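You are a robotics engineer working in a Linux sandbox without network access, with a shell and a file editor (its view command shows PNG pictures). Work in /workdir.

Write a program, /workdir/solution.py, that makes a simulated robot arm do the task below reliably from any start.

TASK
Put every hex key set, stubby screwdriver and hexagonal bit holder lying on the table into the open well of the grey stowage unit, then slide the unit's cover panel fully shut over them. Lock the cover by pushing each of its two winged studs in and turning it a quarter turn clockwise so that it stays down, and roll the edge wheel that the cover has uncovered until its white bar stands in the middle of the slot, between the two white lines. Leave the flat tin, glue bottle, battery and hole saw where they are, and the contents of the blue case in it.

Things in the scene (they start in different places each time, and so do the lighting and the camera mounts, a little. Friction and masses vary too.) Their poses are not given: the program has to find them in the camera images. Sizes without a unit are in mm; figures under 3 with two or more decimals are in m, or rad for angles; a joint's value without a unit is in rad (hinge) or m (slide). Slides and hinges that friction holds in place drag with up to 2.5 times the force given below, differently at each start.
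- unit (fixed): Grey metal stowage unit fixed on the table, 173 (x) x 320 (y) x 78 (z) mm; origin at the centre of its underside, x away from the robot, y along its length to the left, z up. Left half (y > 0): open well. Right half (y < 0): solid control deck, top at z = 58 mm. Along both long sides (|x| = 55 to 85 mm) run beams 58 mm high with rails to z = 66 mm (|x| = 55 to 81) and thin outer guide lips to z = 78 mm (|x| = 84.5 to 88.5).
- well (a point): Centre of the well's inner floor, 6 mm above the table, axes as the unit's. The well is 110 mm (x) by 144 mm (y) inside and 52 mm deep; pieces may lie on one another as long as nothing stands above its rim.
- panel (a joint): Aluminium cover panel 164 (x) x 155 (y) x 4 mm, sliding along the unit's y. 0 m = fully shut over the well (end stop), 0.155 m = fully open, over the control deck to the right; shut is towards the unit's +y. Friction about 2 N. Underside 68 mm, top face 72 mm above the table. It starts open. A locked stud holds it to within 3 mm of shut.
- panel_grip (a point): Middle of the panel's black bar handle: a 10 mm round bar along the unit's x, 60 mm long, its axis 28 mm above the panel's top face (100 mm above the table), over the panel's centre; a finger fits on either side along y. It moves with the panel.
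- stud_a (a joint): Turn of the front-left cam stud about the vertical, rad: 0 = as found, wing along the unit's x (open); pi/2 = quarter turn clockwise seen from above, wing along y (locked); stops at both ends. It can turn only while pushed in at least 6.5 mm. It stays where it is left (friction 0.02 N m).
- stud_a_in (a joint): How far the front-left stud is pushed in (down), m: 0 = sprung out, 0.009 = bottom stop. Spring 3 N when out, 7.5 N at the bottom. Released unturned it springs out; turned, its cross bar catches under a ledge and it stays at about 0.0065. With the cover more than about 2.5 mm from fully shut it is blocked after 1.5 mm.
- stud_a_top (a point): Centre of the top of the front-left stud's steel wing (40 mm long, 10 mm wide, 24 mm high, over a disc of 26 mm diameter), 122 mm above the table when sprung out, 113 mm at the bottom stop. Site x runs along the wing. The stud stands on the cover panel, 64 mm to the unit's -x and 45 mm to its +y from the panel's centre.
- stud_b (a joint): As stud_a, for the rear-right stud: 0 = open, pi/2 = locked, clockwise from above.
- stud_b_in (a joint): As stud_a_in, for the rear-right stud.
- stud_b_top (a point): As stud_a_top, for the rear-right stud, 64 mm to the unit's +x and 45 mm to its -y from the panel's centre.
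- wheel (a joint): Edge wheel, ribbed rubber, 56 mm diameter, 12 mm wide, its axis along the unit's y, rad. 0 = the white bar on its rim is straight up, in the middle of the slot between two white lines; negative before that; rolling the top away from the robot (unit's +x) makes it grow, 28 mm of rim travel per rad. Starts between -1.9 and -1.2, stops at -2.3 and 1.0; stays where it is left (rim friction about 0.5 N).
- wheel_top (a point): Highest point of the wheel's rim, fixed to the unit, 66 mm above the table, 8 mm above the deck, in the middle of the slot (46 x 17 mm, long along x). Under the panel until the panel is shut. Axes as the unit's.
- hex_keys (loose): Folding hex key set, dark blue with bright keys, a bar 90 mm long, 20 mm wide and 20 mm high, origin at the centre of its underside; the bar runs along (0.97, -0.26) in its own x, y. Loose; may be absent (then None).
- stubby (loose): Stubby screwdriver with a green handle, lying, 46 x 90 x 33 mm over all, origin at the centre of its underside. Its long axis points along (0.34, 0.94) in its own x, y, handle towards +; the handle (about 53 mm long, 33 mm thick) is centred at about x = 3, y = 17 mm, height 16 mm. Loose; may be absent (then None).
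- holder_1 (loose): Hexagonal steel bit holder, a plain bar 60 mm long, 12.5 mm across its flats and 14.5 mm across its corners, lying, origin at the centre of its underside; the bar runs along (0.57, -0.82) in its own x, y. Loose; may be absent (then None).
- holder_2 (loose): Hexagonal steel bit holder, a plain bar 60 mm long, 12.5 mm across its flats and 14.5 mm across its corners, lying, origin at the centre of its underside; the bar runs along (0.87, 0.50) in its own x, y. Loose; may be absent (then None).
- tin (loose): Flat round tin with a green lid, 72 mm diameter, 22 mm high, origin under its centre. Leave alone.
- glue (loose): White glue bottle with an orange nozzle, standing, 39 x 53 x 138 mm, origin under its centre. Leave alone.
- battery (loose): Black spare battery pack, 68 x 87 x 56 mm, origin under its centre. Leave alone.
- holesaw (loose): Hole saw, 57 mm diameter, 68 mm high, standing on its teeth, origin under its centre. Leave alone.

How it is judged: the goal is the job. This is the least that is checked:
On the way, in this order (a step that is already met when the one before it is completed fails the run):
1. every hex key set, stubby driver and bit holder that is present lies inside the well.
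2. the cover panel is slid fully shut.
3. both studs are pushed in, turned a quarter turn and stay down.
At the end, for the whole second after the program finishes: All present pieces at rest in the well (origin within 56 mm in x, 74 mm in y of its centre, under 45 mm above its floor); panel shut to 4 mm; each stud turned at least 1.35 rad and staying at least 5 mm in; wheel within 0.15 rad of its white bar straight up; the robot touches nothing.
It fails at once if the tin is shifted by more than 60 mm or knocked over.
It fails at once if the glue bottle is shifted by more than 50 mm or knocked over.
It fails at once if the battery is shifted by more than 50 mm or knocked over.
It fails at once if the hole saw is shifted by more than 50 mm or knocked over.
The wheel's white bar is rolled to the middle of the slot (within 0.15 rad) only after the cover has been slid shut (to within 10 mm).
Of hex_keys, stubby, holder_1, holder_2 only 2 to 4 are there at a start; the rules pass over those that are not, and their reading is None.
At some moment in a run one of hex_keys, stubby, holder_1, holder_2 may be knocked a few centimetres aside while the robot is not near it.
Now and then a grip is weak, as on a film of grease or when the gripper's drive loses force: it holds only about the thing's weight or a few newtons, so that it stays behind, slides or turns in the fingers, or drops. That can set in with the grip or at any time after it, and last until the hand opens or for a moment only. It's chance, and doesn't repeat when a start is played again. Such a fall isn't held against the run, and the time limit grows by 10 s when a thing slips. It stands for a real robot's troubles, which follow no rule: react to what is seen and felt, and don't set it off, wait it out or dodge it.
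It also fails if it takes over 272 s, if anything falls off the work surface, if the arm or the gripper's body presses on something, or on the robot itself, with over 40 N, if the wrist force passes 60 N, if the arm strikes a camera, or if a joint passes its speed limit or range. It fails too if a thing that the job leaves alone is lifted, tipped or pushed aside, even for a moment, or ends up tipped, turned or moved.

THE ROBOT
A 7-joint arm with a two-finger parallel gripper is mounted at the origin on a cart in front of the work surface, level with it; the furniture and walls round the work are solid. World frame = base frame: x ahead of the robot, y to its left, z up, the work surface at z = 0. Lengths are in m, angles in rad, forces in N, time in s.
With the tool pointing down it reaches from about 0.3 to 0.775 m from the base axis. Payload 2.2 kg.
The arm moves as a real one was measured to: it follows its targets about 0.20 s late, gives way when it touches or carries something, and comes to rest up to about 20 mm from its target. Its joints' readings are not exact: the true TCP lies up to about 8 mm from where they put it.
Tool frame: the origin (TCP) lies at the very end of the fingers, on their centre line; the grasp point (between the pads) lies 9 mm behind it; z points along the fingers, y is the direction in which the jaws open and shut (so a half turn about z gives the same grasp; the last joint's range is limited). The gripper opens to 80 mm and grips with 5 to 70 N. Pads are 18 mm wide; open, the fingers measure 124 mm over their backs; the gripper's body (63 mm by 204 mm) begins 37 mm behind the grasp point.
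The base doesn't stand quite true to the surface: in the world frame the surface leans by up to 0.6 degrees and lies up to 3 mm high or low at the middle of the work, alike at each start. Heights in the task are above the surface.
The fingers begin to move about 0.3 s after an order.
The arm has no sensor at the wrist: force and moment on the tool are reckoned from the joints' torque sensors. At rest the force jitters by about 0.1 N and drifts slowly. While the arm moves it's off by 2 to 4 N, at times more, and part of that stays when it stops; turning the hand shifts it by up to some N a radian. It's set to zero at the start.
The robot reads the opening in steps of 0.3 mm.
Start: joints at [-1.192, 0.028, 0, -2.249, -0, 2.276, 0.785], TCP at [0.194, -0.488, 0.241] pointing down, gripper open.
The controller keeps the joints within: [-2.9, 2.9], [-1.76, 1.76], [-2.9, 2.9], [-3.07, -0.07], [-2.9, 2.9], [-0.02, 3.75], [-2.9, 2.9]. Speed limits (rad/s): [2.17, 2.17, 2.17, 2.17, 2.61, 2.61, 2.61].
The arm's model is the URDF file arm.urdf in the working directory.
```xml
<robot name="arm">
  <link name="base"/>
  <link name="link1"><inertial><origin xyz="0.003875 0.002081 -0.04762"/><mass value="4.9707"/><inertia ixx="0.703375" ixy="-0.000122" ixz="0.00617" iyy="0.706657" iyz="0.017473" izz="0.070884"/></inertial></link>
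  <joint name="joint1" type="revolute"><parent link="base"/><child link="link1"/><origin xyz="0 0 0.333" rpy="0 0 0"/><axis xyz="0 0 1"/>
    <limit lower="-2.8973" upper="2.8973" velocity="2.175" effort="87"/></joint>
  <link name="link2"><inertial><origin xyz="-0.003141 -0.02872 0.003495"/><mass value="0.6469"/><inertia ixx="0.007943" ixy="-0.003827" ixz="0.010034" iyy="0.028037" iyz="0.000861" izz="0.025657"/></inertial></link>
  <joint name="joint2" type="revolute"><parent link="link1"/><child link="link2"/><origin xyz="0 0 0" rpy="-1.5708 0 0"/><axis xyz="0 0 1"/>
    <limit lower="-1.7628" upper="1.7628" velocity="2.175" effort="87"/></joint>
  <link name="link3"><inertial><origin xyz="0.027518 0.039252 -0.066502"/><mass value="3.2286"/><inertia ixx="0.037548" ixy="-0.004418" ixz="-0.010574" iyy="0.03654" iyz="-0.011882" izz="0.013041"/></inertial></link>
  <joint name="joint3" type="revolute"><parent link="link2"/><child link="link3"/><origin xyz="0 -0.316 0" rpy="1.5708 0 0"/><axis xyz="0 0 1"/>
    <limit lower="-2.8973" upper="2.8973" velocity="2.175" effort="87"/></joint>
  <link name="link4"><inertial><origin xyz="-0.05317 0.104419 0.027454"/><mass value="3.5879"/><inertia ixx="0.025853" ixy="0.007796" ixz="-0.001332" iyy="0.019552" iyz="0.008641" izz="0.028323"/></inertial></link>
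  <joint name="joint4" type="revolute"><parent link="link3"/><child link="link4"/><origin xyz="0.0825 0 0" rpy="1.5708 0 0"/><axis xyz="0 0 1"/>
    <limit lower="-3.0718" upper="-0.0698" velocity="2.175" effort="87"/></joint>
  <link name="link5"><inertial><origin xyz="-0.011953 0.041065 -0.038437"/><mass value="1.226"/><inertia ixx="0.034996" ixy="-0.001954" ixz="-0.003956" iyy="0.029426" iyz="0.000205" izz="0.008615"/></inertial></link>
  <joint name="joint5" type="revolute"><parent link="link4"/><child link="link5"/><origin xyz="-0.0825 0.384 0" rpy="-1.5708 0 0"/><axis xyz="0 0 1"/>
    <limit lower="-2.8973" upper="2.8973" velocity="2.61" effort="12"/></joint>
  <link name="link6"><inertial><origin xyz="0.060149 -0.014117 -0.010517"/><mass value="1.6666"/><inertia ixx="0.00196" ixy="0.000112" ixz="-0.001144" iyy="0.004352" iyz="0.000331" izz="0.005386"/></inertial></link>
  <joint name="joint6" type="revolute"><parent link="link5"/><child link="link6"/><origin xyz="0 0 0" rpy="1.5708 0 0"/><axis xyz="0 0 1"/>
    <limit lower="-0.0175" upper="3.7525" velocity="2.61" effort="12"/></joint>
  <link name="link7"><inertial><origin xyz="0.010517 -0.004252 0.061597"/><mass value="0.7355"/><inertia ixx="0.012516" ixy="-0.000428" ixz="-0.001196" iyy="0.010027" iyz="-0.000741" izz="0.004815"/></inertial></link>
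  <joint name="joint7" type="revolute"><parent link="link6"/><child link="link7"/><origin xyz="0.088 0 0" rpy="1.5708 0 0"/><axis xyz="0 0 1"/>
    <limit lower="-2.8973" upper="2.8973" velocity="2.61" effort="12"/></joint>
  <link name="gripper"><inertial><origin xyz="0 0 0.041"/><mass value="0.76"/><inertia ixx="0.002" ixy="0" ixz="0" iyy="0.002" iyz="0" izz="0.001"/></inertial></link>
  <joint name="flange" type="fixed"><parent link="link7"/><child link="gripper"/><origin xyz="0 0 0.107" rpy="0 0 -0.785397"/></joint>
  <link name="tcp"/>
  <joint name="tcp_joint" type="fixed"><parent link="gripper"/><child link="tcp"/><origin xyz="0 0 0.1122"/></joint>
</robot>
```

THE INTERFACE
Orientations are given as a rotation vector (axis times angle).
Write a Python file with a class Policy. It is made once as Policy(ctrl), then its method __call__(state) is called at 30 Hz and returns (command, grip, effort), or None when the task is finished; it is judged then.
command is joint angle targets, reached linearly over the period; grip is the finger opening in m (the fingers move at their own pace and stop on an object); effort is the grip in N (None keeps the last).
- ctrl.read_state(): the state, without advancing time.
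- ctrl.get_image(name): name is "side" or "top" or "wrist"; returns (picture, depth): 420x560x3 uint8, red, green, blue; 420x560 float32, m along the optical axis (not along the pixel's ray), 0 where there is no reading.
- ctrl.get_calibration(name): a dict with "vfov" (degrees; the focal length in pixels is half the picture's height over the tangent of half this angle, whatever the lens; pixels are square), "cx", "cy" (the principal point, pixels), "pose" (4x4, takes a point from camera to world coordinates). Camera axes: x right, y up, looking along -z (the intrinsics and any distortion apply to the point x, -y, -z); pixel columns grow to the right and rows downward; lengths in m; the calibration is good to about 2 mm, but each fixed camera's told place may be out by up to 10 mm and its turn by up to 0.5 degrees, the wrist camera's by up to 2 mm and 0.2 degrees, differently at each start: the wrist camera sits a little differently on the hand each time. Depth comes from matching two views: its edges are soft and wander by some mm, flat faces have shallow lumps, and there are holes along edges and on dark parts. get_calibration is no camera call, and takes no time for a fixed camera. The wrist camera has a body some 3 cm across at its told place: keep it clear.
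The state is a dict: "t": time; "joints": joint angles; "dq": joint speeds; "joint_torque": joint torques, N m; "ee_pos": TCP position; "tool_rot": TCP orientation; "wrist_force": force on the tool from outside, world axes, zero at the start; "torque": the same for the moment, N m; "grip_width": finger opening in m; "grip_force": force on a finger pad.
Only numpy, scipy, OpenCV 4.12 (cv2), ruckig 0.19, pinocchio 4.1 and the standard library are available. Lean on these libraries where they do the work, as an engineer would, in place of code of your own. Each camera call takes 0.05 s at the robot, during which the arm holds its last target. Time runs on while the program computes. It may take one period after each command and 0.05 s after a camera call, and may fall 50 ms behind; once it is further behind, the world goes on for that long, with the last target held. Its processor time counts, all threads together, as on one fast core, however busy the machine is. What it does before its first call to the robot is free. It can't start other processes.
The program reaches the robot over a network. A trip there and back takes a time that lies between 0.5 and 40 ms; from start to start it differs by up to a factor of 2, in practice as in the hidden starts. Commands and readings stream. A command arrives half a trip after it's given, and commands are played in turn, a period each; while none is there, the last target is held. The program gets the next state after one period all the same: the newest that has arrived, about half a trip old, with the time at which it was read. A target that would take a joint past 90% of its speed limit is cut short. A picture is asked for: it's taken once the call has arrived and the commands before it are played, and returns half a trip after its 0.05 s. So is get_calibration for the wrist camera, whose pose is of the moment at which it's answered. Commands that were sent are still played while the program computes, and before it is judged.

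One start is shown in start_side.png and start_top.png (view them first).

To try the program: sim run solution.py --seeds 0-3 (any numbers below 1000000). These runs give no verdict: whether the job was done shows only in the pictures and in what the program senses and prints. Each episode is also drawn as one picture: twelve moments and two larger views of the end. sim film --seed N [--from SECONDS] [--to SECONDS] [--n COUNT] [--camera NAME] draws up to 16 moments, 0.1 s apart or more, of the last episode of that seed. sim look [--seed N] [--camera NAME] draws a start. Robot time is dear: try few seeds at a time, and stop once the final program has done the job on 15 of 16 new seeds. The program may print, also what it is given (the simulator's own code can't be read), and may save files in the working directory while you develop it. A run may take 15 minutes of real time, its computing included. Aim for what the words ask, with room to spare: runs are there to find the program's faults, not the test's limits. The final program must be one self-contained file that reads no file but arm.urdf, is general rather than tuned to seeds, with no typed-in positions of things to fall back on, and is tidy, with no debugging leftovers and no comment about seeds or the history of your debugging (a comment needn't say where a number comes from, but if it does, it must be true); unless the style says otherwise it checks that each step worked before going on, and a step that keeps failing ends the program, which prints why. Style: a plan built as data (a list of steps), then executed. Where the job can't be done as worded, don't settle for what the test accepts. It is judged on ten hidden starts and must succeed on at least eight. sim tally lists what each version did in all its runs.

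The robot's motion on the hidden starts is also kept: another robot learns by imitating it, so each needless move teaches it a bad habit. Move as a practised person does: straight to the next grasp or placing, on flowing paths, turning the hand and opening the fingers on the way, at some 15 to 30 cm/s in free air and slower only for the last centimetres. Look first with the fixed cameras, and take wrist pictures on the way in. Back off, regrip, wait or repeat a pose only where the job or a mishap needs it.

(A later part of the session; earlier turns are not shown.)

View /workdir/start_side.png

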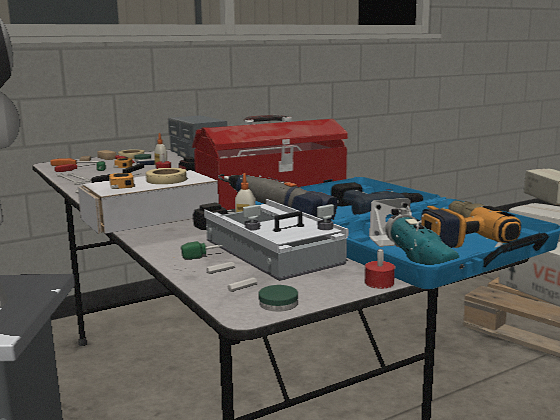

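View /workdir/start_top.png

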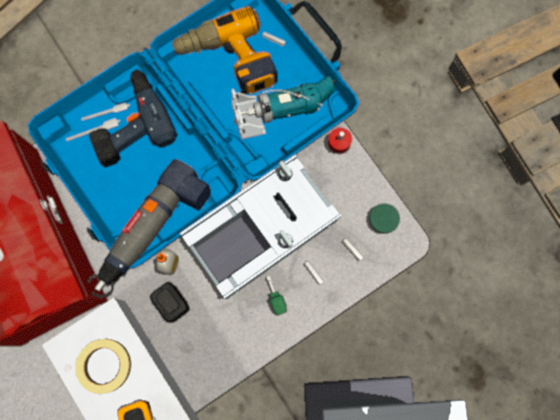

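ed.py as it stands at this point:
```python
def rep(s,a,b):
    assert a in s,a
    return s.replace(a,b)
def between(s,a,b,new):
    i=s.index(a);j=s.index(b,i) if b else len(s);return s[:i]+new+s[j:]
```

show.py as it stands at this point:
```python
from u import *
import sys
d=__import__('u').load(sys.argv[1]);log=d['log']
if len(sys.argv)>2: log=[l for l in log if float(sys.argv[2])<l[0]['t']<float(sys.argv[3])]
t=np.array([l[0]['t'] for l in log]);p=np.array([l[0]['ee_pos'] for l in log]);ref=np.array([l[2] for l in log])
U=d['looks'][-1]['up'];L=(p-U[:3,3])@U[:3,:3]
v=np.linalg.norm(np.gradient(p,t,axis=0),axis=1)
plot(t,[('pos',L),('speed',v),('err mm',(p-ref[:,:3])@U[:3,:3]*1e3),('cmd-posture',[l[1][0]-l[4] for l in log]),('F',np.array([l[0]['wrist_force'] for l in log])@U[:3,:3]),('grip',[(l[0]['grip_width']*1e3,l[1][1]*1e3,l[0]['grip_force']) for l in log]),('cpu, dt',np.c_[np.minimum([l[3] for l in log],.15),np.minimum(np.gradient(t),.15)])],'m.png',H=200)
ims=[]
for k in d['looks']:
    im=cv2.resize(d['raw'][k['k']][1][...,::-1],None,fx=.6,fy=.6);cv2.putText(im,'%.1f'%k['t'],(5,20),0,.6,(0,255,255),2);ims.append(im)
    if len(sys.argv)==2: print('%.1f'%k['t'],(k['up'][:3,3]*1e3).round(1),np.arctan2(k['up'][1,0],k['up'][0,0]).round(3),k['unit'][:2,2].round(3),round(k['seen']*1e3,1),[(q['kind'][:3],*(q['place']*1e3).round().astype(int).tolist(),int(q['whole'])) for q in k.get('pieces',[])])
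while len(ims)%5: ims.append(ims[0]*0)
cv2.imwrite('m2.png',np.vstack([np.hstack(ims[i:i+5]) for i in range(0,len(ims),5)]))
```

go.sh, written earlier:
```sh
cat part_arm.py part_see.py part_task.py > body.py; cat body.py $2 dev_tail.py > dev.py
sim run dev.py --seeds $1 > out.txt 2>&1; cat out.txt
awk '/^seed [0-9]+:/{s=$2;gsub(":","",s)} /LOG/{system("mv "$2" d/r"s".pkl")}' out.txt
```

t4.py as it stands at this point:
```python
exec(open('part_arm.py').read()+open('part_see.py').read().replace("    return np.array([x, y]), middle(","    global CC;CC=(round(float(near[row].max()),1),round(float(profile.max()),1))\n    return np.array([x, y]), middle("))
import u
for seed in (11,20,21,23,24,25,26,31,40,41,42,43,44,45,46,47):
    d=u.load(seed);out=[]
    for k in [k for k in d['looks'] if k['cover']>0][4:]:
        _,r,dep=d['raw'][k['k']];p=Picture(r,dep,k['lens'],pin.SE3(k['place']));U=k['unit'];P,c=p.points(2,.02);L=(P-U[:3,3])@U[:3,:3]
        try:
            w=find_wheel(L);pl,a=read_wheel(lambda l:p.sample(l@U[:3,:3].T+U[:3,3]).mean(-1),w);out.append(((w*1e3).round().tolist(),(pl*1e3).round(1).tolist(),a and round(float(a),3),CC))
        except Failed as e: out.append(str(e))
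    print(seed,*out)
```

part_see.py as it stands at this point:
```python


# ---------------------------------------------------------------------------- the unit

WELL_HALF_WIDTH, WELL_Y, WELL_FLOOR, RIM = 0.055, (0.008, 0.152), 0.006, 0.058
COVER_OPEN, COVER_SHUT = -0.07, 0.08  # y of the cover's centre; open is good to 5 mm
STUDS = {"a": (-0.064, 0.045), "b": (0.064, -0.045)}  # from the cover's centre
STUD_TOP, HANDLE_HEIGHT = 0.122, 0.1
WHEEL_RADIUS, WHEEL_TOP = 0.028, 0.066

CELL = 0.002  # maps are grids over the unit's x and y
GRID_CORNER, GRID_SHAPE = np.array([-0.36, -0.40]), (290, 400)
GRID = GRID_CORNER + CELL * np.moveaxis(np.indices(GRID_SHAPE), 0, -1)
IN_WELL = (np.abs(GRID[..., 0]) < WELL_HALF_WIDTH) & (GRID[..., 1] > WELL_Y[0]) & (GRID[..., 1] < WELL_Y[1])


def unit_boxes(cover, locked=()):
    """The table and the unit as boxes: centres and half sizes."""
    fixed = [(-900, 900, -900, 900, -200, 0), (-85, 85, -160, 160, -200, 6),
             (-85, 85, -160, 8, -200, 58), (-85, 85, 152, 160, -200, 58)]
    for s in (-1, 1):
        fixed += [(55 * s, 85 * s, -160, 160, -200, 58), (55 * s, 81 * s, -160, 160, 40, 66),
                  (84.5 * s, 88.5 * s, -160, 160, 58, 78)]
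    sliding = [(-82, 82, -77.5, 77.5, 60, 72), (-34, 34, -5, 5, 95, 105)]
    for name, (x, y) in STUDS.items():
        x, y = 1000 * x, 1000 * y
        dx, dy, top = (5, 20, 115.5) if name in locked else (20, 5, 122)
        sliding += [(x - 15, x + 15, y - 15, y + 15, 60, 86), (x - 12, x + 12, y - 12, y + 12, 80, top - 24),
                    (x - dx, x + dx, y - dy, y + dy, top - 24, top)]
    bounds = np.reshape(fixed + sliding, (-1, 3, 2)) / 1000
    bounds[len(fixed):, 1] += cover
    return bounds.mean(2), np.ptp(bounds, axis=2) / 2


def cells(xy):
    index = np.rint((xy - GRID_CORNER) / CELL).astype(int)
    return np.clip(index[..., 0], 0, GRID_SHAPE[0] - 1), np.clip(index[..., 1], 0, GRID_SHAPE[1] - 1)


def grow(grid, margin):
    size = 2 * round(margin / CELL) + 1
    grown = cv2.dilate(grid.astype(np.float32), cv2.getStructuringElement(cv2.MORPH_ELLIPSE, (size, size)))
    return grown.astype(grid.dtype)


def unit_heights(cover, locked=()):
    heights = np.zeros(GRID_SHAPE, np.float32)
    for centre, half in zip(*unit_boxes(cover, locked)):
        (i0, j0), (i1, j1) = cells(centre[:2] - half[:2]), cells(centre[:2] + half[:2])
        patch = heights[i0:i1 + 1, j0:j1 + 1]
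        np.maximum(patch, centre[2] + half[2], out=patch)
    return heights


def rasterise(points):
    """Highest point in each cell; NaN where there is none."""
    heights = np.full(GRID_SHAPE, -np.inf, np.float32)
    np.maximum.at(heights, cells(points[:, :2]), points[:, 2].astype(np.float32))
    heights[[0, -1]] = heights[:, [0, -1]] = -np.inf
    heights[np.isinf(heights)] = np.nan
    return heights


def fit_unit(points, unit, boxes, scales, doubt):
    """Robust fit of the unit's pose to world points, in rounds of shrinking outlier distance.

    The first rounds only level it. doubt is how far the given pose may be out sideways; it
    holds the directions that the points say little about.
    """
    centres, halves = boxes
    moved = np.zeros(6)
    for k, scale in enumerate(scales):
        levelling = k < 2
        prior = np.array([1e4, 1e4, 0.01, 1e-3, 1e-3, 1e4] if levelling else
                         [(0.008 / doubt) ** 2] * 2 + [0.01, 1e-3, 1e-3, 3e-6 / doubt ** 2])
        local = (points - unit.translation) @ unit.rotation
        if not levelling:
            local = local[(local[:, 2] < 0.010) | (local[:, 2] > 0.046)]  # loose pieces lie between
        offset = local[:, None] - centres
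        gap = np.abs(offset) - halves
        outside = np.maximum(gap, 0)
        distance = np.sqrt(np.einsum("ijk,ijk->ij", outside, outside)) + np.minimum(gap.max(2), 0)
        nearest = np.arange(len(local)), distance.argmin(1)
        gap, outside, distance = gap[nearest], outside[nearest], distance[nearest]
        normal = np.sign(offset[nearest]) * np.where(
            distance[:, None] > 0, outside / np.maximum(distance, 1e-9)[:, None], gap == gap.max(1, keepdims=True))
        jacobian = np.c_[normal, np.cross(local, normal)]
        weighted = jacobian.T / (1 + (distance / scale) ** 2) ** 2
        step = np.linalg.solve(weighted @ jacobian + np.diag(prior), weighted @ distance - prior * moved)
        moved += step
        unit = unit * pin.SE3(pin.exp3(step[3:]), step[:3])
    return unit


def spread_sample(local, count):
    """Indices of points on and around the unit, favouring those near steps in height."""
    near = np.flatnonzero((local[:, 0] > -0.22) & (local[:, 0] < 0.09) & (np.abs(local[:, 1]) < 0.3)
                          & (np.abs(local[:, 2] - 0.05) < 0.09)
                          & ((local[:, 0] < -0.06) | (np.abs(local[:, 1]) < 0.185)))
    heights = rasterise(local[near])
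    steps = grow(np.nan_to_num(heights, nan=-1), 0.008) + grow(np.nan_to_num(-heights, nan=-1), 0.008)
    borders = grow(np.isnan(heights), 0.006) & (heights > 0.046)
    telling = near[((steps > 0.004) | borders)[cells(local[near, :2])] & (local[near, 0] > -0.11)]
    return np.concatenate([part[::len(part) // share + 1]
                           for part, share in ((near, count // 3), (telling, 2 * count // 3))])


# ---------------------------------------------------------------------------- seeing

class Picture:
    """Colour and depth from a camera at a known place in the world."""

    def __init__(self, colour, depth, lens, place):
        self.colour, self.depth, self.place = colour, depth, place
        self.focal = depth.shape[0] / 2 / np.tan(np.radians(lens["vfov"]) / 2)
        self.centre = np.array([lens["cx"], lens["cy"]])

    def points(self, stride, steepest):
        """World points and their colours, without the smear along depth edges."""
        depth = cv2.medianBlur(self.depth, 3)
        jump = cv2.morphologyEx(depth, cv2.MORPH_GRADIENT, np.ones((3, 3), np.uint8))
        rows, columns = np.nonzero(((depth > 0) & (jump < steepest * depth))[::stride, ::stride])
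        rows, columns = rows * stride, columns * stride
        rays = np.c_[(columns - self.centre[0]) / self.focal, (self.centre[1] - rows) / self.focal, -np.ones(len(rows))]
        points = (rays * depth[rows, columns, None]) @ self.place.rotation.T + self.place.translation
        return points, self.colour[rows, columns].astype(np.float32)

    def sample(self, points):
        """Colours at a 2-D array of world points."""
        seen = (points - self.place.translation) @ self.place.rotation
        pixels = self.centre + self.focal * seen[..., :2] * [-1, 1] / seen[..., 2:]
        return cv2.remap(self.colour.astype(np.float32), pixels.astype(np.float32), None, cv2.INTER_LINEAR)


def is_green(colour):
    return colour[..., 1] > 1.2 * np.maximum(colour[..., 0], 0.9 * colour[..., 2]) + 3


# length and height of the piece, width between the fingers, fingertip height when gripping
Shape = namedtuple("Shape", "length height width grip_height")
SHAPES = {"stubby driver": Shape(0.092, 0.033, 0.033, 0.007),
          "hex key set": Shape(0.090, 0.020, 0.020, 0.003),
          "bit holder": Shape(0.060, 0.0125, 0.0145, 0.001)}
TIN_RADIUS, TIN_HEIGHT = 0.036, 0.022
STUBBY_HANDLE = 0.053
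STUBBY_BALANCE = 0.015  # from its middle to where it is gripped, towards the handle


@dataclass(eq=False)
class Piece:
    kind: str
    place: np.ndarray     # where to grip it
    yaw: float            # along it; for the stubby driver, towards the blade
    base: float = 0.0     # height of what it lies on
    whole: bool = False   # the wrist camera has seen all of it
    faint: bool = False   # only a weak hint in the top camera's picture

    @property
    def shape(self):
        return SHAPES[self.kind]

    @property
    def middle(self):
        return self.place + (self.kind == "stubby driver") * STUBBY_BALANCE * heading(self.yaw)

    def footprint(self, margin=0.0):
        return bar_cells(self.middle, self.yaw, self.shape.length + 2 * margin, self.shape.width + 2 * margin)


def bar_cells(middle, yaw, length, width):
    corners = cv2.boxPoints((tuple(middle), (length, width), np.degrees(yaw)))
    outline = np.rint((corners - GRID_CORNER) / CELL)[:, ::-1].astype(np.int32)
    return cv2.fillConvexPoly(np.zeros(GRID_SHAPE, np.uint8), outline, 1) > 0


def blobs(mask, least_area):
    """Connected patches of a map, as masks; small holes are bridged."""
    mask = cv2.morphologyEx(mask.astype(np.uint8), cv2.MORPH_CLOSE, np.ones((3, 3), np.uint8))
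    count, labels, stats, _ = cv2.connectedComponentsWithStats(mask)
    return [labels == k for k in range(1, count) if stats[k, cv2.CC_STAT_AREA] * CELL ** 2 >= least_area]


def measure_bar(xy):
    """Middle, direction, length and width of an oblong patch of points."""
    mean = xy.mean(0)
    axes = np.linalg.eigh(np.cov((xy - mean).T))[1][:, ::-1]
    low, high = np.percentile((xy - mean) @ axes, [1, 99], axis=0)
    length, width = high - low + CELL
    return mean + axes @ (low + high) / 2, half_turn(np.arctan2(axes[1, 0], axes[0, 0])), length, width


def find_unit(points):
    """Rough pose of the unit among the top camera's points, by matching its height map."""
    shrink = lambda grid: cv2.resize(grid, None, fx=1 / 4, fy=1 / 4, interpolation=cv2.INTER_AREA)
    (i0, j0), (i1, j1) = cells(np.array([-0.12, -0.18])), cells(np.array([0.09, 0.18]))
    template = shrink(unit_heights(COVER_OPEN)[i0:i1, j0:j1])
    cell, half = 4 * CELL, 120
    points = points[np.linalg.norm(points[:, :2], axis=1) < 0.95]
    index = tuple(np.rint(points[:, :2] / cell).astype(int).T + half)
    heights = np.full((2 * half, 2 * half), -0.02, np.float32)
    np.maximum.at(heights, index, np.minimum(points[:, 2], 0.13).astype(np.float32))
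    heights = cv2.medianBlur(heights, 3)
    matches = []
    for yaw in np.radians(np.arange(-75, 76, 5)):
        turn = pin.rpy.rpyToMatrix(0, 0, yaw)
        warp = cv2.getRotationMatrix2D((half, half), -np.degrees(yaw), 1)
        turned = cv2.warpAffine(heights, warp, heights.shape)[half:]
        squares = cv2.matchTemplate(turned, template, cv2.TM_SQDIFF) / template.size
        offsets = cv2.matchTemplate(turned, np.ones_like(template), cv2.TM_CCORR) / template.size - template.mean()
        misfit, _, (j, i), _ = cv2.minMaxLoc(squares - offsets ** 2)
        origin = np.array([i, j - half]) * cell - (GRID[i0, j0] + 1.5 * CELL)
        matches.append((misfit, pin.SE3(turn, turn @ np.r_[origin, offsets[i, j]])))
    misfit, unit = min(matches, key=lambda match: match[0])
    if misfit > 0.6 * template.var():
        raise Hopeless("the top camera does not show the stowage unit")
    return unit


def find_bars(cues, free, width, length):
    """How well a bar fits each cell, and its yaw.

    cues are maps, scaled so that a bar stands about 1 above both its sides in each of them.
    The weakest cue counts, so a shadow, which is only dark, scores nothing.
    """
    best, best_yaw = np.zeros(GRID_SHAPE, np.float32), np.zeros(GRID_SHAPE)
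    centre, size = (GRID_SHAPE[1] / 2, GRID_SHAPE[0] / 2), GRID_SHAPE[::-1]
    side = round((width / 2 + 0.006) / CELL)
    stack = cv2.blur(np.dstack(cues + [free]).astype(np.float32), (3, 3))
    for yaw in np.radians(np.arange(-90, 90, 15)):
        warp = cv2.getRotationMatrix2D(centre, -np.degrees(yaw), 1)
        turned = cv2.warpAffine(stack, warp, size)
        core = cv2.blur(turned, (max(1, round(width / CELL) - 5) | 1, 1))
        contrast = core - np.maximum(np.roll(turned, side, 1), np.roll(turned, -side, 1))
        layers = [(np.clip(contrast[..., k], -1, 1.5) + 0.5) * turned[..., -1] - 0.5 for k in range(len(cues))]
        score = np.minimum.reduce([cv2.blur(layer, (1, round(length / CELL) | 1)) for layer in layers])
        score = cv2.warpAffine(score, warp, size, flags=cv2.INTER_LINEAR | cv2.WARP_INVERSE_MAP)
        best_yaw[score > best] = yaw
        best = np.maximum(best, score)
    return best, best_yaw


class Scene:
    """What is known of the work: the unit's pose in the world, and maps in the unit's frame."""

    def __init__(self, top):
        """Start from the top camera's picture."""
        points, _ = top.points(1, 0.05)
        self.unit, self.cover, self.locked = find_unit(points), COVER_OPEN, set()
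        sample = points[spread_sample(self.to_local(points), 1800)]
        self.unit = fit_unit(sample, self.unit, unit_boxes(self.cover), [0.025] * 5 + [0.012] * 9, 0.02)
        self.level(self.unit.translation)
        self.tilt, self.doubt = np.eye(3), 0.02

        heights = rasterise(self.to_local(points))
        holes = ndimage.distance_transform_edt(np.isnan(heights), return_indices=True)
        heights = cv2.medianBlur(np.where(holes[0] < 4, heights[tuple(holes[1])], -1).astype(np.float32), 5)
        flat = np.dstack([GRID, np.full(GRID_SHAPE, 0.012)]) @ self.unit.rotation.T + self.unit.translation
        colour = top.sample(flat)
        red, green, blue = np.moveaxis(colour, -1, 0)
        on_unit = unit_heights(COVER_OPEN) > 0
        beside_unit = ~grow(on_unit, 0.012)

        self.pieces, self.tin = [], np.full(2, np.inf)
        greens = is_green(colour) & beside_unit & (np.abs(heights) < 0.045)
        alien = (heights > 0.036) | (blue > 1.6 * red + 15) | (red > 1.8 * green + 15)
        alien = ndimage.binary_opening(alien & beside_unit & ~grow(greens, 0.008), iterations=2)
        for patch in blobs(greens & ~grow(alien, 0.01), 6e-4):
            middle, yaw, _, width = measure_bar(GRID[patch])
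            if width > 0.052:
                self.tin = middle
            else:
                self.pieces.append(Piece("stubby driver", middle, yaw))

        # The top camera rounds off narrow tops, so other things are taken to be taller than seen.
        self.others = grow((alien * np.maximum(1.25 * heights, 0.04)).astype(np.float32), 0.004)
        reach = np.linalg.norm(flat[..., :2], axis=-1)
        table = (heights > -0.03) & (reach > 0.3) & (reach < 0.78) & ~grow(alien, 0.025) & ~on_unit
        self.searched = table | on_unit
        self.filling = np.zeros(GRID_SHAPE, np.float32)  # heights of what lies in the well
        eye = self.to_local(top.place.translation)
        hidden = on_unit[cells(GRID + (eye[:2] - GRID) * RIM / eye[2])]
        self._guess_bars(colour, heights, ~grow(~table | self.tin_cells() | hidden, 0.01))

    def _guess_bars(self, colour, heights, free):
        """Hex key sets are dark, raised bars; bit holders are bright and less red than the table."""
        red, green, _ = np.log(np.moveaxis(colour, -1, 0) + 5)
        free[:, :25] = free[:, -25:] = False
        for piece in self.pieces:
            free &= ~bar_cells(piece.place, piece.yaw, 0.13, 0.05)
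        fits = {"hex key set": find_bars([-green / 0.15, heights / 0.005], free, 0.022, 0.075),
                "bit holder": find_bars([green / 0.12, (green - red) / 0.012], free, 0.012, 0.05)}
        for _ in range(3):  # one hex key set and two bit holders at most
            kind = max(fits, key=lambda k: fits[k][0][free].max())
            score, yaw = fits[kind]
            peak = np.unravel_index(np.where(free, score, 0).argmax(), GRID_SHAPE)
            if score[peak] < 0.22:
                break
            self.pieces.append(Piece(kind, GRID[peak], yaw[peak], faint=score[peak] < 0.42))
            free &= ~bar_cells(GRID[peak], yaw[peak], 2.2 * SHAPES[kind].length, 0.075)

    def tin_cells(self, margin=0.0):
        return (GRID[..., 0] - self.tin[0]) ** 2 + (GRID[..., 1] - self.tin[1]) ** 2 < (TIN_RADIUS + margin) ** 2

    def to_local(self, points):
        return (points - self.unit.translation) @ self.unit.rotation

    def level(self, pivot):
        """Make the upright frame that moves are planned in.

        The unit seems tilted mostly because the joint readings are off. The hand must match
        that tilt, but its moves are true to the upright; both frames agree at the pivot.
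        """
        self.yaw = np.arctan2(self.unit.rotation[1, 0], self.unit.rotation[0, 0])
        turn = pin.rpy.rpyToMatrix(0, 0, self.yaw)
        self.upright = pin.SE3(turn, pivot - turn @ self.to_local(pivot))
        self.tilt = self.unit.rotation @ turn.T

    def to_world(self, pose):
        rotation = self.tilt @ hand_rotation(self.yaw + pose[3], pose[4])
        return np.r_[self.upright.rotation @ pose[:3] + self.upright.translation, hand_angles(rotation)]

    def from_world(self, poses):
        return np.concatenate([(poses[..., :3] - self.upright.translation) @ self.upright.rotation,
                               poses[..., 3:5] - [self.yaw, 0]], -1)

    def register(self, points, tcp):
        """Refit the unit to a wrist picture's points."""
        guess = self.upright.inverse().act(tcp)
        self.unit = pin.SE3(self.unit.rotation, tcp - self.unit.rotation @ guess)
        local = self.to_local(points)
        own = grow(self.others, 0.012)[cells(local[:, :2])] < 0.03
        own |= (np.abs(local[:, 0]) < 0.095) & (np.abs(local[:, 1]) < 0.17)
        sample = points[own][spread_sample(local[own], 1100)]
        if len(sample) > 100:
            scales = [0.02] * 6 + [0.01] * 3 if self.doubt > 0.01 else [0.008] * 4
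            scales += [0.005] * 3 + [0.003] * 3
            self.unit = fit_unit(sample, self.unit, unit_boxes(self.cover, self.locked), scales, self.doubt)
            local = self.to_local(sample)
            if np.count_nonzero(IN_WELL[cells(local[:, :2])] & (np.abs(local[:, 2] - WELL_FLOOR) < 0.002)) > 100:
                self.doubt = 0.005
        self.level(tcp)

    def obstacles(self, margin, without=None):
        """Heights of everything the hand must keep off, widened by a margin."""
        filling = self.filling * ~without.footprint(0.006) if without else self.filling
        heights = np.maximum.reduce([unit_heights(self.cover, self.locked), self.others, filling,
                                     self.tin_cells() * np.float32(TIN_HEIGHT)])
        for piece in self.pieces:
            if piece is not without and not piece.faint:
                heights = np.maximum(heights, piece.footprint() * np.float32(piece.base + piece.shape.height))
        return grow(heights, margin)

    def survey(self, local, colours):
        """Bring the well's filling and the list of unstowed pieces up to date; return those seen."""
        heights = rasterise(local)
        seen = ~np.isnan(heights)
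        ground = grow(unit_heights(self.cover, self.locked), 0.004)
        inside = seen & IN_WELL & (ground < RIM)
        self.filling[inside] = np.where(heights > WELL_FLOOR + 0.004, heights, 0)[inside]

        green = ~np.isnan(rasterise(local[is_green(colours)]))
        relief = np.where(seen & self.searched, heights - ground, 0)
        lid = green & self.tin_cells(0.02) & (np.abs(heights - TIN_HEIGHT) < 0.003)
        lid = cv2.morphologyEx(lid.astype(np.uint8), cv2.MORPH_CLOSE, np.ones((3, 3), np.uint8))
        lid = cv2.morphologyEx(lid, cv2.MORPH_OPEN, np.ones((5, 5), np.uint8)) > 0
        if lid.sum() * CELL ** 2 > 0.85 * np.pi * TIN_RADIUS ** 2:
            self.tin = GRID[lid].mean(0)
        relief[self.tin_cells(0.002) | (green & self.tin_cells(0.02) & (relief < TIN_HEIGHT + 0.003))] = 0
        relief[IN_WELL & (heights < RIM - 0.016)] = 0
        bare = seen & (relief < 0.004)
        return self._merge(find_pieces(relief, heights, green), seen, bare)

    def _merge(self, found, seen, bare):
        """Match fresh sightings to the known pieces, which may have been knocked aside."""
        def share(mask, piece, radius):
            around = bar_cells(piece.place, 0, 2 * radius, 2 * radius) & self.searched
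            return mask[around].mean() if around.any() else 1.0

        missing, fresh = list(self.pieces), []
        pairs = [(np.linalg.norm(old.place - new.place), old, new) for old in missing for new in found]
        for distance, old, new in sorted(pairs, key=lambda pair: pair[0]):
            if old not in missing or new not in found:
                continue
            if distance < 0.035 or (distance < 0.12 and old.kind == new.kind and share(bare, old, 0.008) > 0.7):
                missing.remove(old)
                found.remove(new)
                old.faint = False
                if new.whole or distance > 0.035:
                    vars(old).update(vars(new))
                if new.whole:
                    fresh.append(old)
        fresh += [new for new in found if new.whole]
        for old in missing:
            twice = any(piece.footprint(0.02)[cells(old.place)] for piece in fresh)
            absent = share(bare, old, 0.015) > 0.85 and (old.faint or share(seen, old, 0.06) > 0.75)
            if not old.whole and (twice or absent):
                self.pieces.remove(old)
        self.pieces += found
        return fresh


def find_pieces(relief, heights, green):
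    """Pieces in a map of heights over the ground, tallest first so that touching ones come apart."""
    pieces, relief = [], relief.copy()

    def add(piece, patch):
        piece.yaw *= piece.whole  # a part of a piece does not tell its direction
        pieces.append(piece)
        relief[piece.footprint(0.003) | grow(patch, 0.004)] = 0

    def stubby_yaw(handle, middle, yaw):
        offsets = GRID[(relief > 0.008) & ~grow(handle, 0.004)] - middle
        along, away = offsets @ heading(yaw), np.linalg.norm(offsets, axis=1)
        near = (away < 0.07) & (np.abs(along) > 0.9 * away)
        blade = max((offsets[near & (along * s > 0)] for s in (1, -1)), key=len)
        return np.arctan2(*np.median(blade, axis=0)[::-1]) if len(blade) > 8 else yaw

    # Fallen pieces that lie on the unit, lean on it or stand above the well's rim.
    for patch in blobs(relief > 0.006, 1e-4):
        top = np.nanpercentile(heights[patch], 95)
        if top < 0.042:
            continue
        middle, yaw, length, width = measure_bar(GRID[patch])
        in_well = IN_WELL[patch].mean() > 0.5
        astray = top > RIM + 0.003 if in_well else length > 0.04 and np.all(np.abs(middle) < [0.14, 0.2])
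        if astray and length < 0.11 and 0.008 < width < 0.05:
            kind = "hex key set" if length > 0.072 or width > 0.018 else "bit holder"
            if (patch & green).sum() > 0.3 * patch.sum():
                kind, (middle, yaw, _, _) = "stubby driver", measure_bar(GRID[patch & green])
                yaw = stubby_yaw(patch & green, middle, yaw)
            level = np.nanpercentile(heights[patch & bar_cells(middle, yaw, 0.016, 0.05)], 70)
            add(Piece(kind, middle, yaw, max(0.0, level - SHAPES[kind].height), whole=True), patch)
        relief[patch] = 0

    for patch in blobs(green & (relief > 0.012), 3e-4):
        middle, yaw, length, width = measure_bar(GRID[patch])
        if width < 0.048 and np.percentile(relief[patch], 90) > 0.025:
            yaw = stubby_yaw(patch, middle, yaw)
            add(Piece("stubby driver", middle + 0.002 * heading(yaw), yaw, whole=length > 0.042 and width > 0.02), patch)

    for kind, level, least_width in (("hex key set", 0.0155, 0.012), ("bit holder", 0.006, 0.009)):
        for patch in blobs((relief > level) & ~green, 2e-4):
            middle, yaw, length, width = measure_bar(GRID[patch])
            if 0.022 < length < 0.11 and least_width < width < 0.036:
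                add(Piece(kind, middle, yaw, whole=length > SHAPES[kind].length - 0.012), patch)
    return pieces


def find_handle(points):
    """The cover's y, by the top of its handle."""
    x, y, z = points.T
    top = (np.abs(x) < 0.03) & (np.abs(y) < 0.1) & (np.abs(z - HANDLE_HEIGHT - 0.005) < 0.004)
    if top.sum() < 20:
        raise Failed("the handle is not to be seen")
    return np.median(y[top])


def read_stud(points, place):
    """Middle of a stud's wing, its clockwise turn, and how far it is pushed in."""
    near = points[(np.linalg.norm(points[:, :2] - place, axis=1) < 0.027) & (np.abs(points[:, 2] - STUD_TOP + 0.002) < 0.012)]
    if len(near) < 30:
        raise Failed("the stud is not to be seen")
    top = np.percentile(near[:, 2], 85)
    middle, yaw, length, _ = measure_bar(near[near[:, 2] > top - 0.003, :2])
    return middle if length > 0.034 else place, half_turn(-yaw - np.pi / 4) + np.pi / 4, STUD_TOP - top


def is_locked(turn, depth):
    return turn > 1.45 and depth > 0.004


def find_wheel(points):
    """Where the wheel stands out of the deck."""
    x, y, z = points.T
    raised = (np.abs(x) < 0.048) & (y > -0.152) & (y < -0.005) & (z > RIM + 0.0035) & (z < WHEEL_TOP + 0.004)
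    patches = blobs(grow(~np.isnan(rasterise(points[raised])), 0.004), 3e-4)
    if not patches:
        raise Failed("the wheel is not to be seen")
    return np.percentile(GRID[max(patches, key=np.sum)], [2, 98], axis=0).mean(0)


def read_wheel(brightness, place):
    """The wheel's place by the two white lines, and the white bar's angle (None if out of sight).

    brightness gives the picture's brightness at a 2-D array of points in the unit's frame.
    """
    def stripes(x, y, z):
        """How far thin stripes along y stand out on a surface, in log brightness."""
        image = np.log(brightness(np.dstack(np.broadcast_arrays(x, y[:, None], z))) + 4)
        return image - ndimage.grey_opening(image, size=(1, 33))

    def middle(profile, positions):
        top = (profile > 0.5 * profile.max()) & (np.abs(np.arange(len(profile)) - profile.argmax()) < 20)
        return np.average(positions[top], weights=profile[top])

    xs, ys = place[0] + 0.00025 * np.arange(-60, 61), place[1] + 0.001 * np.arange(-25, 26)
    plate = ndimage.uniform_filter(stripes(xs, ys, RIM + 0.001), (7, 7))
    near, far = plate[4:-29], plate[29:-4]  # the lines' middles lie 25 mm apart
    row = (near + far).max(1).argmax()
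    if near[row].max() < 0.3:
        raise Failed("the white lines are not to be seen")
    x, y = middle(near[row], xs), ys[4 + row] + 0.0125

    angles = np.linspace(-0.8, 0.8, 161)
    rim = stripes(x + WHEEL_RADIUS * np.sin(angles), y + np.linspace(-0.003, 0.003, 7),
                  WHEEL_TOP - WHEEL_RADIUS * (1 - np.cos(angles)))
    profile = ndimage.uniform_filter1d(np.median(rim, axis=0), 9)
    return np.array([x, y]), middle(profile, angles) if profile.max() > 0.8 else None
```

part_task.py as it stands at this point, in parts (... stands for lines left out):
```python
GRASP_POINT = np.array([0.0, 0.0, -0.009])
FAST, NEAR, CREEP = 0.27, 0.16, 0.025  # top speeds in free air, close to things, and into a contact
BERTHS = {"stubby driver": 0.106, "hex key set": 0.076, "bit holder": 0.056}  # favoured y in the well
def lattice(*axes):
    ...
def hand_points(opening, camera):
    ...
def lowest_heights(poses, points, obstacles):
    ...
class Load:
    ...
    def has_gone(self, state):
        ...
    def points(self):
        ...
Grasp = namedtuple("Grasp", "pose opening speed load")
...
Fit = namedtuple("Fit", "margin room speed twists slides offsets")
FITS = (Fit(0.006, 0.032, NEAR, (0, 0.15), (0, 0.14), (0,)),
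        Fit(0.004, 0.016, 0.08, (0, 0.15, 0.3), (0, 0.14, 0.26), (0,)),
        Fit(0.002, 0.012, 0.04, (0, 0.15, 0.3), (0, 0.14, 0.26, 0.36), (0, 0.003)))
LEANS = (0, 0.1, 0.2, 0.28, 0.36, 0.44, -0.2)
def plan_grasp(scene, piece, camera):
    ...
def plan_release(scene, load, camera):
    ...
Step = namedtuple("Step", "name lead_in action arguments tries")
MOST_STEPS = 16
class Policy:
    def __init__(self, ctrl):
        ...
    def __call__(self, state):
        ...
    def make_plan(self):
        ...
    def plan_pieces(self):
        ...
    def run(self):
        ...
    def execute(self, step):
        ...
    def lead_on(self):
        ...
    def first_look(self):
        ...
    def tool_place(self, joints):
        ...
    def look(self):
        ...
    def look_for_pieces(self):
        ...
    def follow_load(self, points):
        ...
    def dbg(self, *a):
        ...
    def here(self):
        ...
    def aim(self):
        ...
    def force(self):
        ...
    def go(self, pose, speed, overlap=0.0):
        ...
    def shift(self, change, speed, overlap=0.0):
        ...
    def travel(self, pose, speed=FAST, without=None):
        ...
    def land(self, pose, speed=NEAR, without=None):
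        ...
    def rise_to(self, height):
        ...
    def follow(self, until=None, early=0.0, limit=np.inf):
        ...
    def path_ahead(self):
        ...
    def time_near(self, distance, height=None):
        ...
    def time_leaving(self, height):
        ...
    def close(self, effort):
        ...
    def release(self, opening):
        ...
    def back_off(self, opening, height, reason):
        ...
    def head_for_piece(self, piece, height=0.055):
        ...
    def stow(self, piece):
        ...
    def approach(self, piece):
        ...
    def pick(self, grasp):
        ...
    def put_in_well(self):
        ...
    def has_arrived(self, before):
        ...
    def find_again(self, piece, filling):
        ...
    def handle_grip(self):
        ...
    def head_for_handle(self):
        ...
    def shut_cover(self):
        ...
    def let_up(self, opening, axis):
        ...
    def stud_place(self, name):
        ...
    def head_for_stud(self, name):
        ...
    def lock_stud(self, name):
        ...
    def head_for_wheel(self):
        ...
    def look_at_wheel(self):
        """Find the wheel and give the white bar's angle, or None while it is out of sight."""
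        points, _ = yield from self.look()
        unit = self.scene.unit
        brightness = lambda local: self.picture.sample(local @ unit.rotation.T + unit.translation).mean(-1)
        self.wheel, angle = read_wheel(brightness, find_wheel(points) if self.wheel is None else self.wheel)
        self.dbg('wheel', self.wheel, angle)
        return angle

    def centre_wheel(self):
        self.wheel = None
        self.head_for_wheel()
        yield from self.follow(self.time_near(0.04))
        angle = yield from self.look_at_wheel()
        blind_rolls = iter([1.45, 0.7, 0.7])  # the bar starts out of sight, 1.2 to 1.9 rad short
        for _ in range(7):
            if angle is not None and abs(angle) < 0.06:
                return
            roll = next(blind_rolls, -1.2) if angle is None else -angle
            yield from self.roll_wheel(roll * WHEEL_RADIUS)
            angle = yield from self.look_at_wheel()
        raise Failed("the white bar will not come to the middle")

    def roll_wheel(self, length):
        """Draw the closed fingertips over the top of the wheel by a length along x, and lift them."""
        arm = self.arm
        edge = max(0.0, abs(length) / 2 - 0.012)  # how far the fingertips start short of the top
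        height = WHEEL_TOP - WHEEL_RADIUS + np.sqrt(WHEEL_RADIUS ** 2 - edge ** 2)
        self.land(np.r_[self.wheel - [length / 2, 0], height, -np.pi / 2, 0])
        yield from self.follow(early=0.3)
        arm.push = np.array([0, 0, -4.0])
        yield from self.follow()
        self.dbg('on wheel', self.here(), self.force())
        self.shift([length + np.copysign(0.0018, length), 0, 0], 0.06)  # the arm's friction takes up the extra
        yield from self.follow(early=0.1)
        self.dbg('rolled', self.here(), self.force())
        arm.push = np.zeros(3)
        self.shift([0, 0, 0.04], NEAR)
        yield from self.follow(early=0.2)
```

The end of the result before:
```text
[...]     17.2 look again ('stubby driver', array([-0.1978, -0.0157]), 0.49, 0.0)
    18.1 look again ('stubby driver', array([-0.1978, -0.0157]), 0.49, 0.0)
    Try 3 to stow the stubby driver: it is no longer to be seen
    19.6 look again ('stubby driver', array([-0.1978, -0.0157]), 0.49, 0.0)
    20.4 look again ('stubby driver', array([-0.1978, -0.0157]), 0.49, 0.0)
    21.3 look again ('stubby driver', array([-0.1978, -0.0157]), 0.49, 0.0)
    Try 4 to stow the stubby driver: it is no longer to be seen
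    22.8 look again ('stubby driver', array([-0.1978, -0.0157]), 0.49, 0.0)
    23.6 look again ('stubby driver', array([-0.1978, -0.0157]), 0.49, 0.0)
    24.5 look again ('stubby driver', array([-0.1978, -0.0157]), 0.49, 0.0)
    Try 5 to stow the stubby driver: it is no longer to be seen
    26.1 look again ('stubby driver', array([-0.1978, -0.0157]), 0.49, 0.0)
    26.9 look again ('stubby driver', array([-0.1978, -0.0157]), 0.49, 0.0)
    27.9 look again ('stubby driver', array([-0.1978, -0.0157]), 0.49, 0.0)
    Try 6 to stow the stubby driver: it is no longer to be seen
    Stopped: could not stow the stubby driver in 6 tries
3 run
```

```bash
cd /workdir; python3 - <<'E'
from ed import *
s=open('part_see.py').read()
s=between(s,"    xs, ys = place[0]","    angles = np",'''    xs, y = place[0] + 0.00025 * np.arange(-60, 61), place[1]
    plate = stripes(xs, y - np.linspace(0.009, 0.017, 9), RIM + 0.001)
    line = ndimage.uniform_filter1d(np.percentile(plate, 70, axis=0), 7)
    if line.max() < 0.3:
        raise Failed("the white lines are not to be seen")
    x = middle(line, xs)

''')
s=rep(s,"profile.max() > 0.8","profile.max() > 1.1")
s=rep(s,"The wheel's place by the two white lines, and","The wheel's place, centred on the nearer white line, and")
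s=rep(s,"""            if distance < 0.035 or (distance < 0.12 and old.kind == new.kind and share(bare, old, 0.008) > 0.7):
""","""            moved = old.kind == new.kind and distance < 0.12 and (old.kind != "bit holder" or share(seen, old, 0.008) > 0.5)
            if distance < 0.035 or moved:
""")
s=rep(s,"twice = any(piece.footprint(0.02)[cells(old.place)] for piece in fresh)","twice = any(piece.footprint(0.008 if old.whole else 0.02)[cells(old.place)] for piece in fresh)")
s=rep(s,"if not old.whole and (twice or absent):","if twice or (absent and not old.whole):")
open('part_see.py','w').write(s)
s=open('part_task.py').read()
s=rep(s,"        self.shift([length + np.copysign(0.0018, length), 0, 0], 0.06)  # the arm's friction takes up the extra\n","        self.shift([length + (0.0006 if length > 0 else -0.0024), 0, 0], 0.06)  # allowing for the arm's lost motion\n")
s=rep(s,"find_wheel(points) if self.wheel is None else self.wheel","find_wheel(points)")
s=rep(s,"    def centre_wheel(self):\n        self.wheel = None\n","    def centre_wheel(self):\n")
open('part_task.py','w').write(s)
E
sed -i 's/near\[row\].max()/line.max()/' t4.py; python3 t4.py | sed 's/(\[[^]]*\], /(/g'
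sh go.sh 12,13,2 knock.py | grep -vE "load tip|release|turned|on wheel|rolled|LOG|printed|stud . \[|closed|drawn|None" | cut -c1-150; python3 show.py 13 >/dev/null
```

View /workdir/m.png

```text
11 ([-1.1, -79.0], None, (1.0, 0.2)) ([-0.2, -79.0], -0.084, (1.3, 2.2)) ([0.1, -79.0], -0.05, (1.3, 2.2))
20 ([0.2, -82.0], None, (1.0, 0.3)) ([0.1, -81.0], -0.078, (1.0, 2.0)) ([0.1, -81.0], -0.005, (1.0, 1.9))
21 ([0.1, -81.0], None, (1.0, 0.6)) ([-0.1, -81.0], -0.17, (1.1, 2.1)) ([0.1, -81.0], 0.005, (1.0, 2.1))
23 ([0.3, -80.0], None, (1.0, 0.6)) ([-0.0, -81.0], -0.011, (1.1, 2.0))
24 ([0.1, -80.0], None, (1.1, 0.5)) ([0.2, -81.0], -0.216, (1.2, 2.2)) ([0.3, -82.0], 0.021, (1.1, 2.2))
25 ([0.3, -80.0], None, (1.2, 0.3)) ([0.1, -82.0], -0.021, (1.1, 2.2))
26 ([-1.4, -80.0], None, (0.8, 0.2)) ([-0.1, -80.0], 0.021, (1.0, 2.0))
31 ([0.1, -78.0], None, (1.2, 0.4)) ([0.1, -77.0], 0.071, (1.3, 2.4)) ([0.1, -78.0], 0.071, (1.2, 2.4)) ([0.1, -78.0], 0.06, (1.2, 2.4)) ([0.1, -78.0], 0.059, (1.2, 2.3))
40 ([-1.2, -80.0], None, (1.1, 0.3)) ([-0.1, -81.0], -0.144, (1.3, 2.3)) ([0.1, -81.0], -0.002, (1.3, 2.3))
41 ([0.2, -80.0], None, (1.2, 0.2)) ([0.1, -80.0], -0.47, (1.3, 2.0)) ([0.1, -80.0], 0.039, (1.2, 2.0))
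42 ([0.2, -80.0], None, (0.9, 0.3)) ([0.0, -81.0], -0.016, (0.9, 1.7))
43 ([-1.0, -80.0], None, (0.8, 0.3)) ([0.0, -80.0], None, (1.2, 0.3)) ([0.1, -80.0], 0.14, (1.2, 2.2)) ([0.2, -80.0], 0.07, (1.2, 2.2)) ([0.2, -81.0], 0.051, (1.2, 2.2))
44 ([-1.2, -80.0], None, (1.0, 0.2)) ([-0.1, -80.0], 0.054, (1.3, 2.3))
45 ([0.2, -79.0], None, (1.1, 0.4)) ([0.2, -79.0], -0.126, (1.2, 2.2)) ([0.2, -79.0], -0.024, (1.2, 2.2))
46 ([0.1, -80.0], None, (0.7, 0.4)) ([0.3, -80.0], -0.021, (1.1, 2.0))
47 ([-1.4, -80.0], None, (1.0, 0.2)) ([-0.3, -81.0], 0.249, (1.2, 2.0)) ([0.2, -81.0], 0.041, (1.2, 2.1))
seed 12: ran (46.23 s, 0.36 s of it while the program computed)
  peaks (forces smoothed over 0.04 s; joint_speed as a share of its limit): {'wrist_N': 19.6, 'joint_speed': 0.58}
    top [('stu', -164, -3, 0), ('bit', -164, -98, 0), ('bit', -170, 106, 0), ('hex', -134, 218, 0)]
    3.7 grasp ('bit holder', array([-0.159 , -0.1011]), 0.07, 0.0) [-0.1572 -0.101   0.0033  0.0718  0.2   ] 0.0465
    KNOCK stubby driver [-0.1995  0.0199] True
    KNOCK bit holder [-0.1219  0.1045] True
    KNOCK hex key set [-0.1071  0.2028] False
    8.2 new area 776
    8.9 grasp ('stubby driver', array([-0.1638, -0.0053]), 0.16, 0.0) [-0.1629 -0.0052  0.007   0.1591  0.1   ] 0.065
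    13.9 new area 1600
    14.5 grasp ('bit holder', array([-0.1651,  0.1035]), 0.02, 0.0) [-0.1642  0.1035  0.0024  0.0234  0.1   ] 0.0465
    19.1 new area 756
    19.9 grasp ('hex key set', array([-0.1424,  0.2145]), 0.25, 0.0) [-0.1399  0.2151  0.004   0.249   0.28  ] 0.052
    24.5 new area 1672
    26.1 handle 0.0095 [-0.0004 -0.069   0.0915] -0.0681
    27.7 slid 0.151 -9.5896 0.5136
    30.7 pushed 0.0098 0.0096 [ 0.0182  0.5983 15.3327]
    33.4 stud a 1.5859 0.0063
    36.2 pushed 0.0098 0.0097 [-3.2286  0.6093 17.6727]
    39.0 stud b 1.5694 0.0063
    42.3 wheel [ 0.0001 -0.079 ] -0.5694
    44.9 wheel [ 0.0001 -0.079 ] 0.0194
    Done.
seed 13: ran (39.36 s, 1.05 s of it while the program computed)
  peaks (forces smoothed over 0.04 s; joint_speed as a share of its limit): {'wrist_N': 17.15, 'joint_speed': 0.88}
    top [('stu', -173, -70, 0), ('hex', -114, 252, 0), ('bit', -134, 42, 0)]
    4.3 grasp ('stubby driver', array([-0.1705, -0.0722]), 0.18, 0.0) [-0.1705 -0.0722  0.007   0.1832  0.    ] 0.065
    KNOCK hex key set [-0.1251  0.2107] False
    KNOCK bit holder [-0.1048 -0.0065] True
    9.0 new area 1612
    9.8 grasp ('bit holder', array([-0.1264,  0.0385]), -0.24, 0.0) [-0.1239  0.0383  0.004  -0.0941  0.28  ] 0.0465
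    14.6 new area 884
    15.5 grasp ('hex key set', array([-0.1231,  0.2511]), -0.04, 0.0) [-0.1222  0.2511  0.003  -0.0397  0.1   ] 0.052
    20.2 new area 2384
    21.7 handle 0.0095 [-0.0002 -0.0672  0.0918] -0.0678
    23.4 slid 0.152 -9.2844 0.4789
    26.5 pushed 0.0098 0.0097 [-0.2165 -3.4175 20.9404]
    29.2 stud a 1.5736 0.0061
    32.0 pushed 0.0098 0.0097 [ 1.7861 -5.0925 15.4063]
    34.7 stud b 1.5744 0.0062
    38.0 wheel [ 0.0001 -0.077 ] -0.0391
    Done.
seed 2: ran (36.06 s, 0.97 s of it while the program computed)
  peaks (forces smoothed over 0.04 s; joint_speed as a share of its limit): {'wrist_N': 16.78, 'joint_speed': 0.59}
    top [('bit', -136, 158, 0), ('bit', -166, -264, 0)]
    4.1 grasp ('bit holder', array([-0.1559, -0.2664]), -0.2, 0.0) [-0.1559 -0.2664  0.0015 -0.1984  0.    ] 0.0465
    KNOCK bit holder [-0.1365  0.1941] False
    9.4 new area 828
    10.2 grasp ('bit holder', array([-0.141,  0.158]), 0.05, 0.0) [-0.1401  0.1581  0.0024  0.0487  0.1   ] 0.0465
    14.8 new area 800
    16.2 handle 0.0095 [-0.0004 -0.0684  0.0913] -0.0681
    17.7 slid 0.1493 -9.1717 0.5804
    20.7 pushed 0.0098 0.0095 [-0.2745  3.7742 12.3615]
    23.4 stud a 1.5674 0.0066
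    26.3 pushed 0.0098 0.0097 [-5.3933  2.5411 16.1558]
    29.0 stud b 1.5702 0.0066
    32.4 wheel [ 0.0002 -0.08  ] -0.1603
    34.7 wheel [ 0.0001 -0.08  ] 0.0045
    Done.
3 run
```

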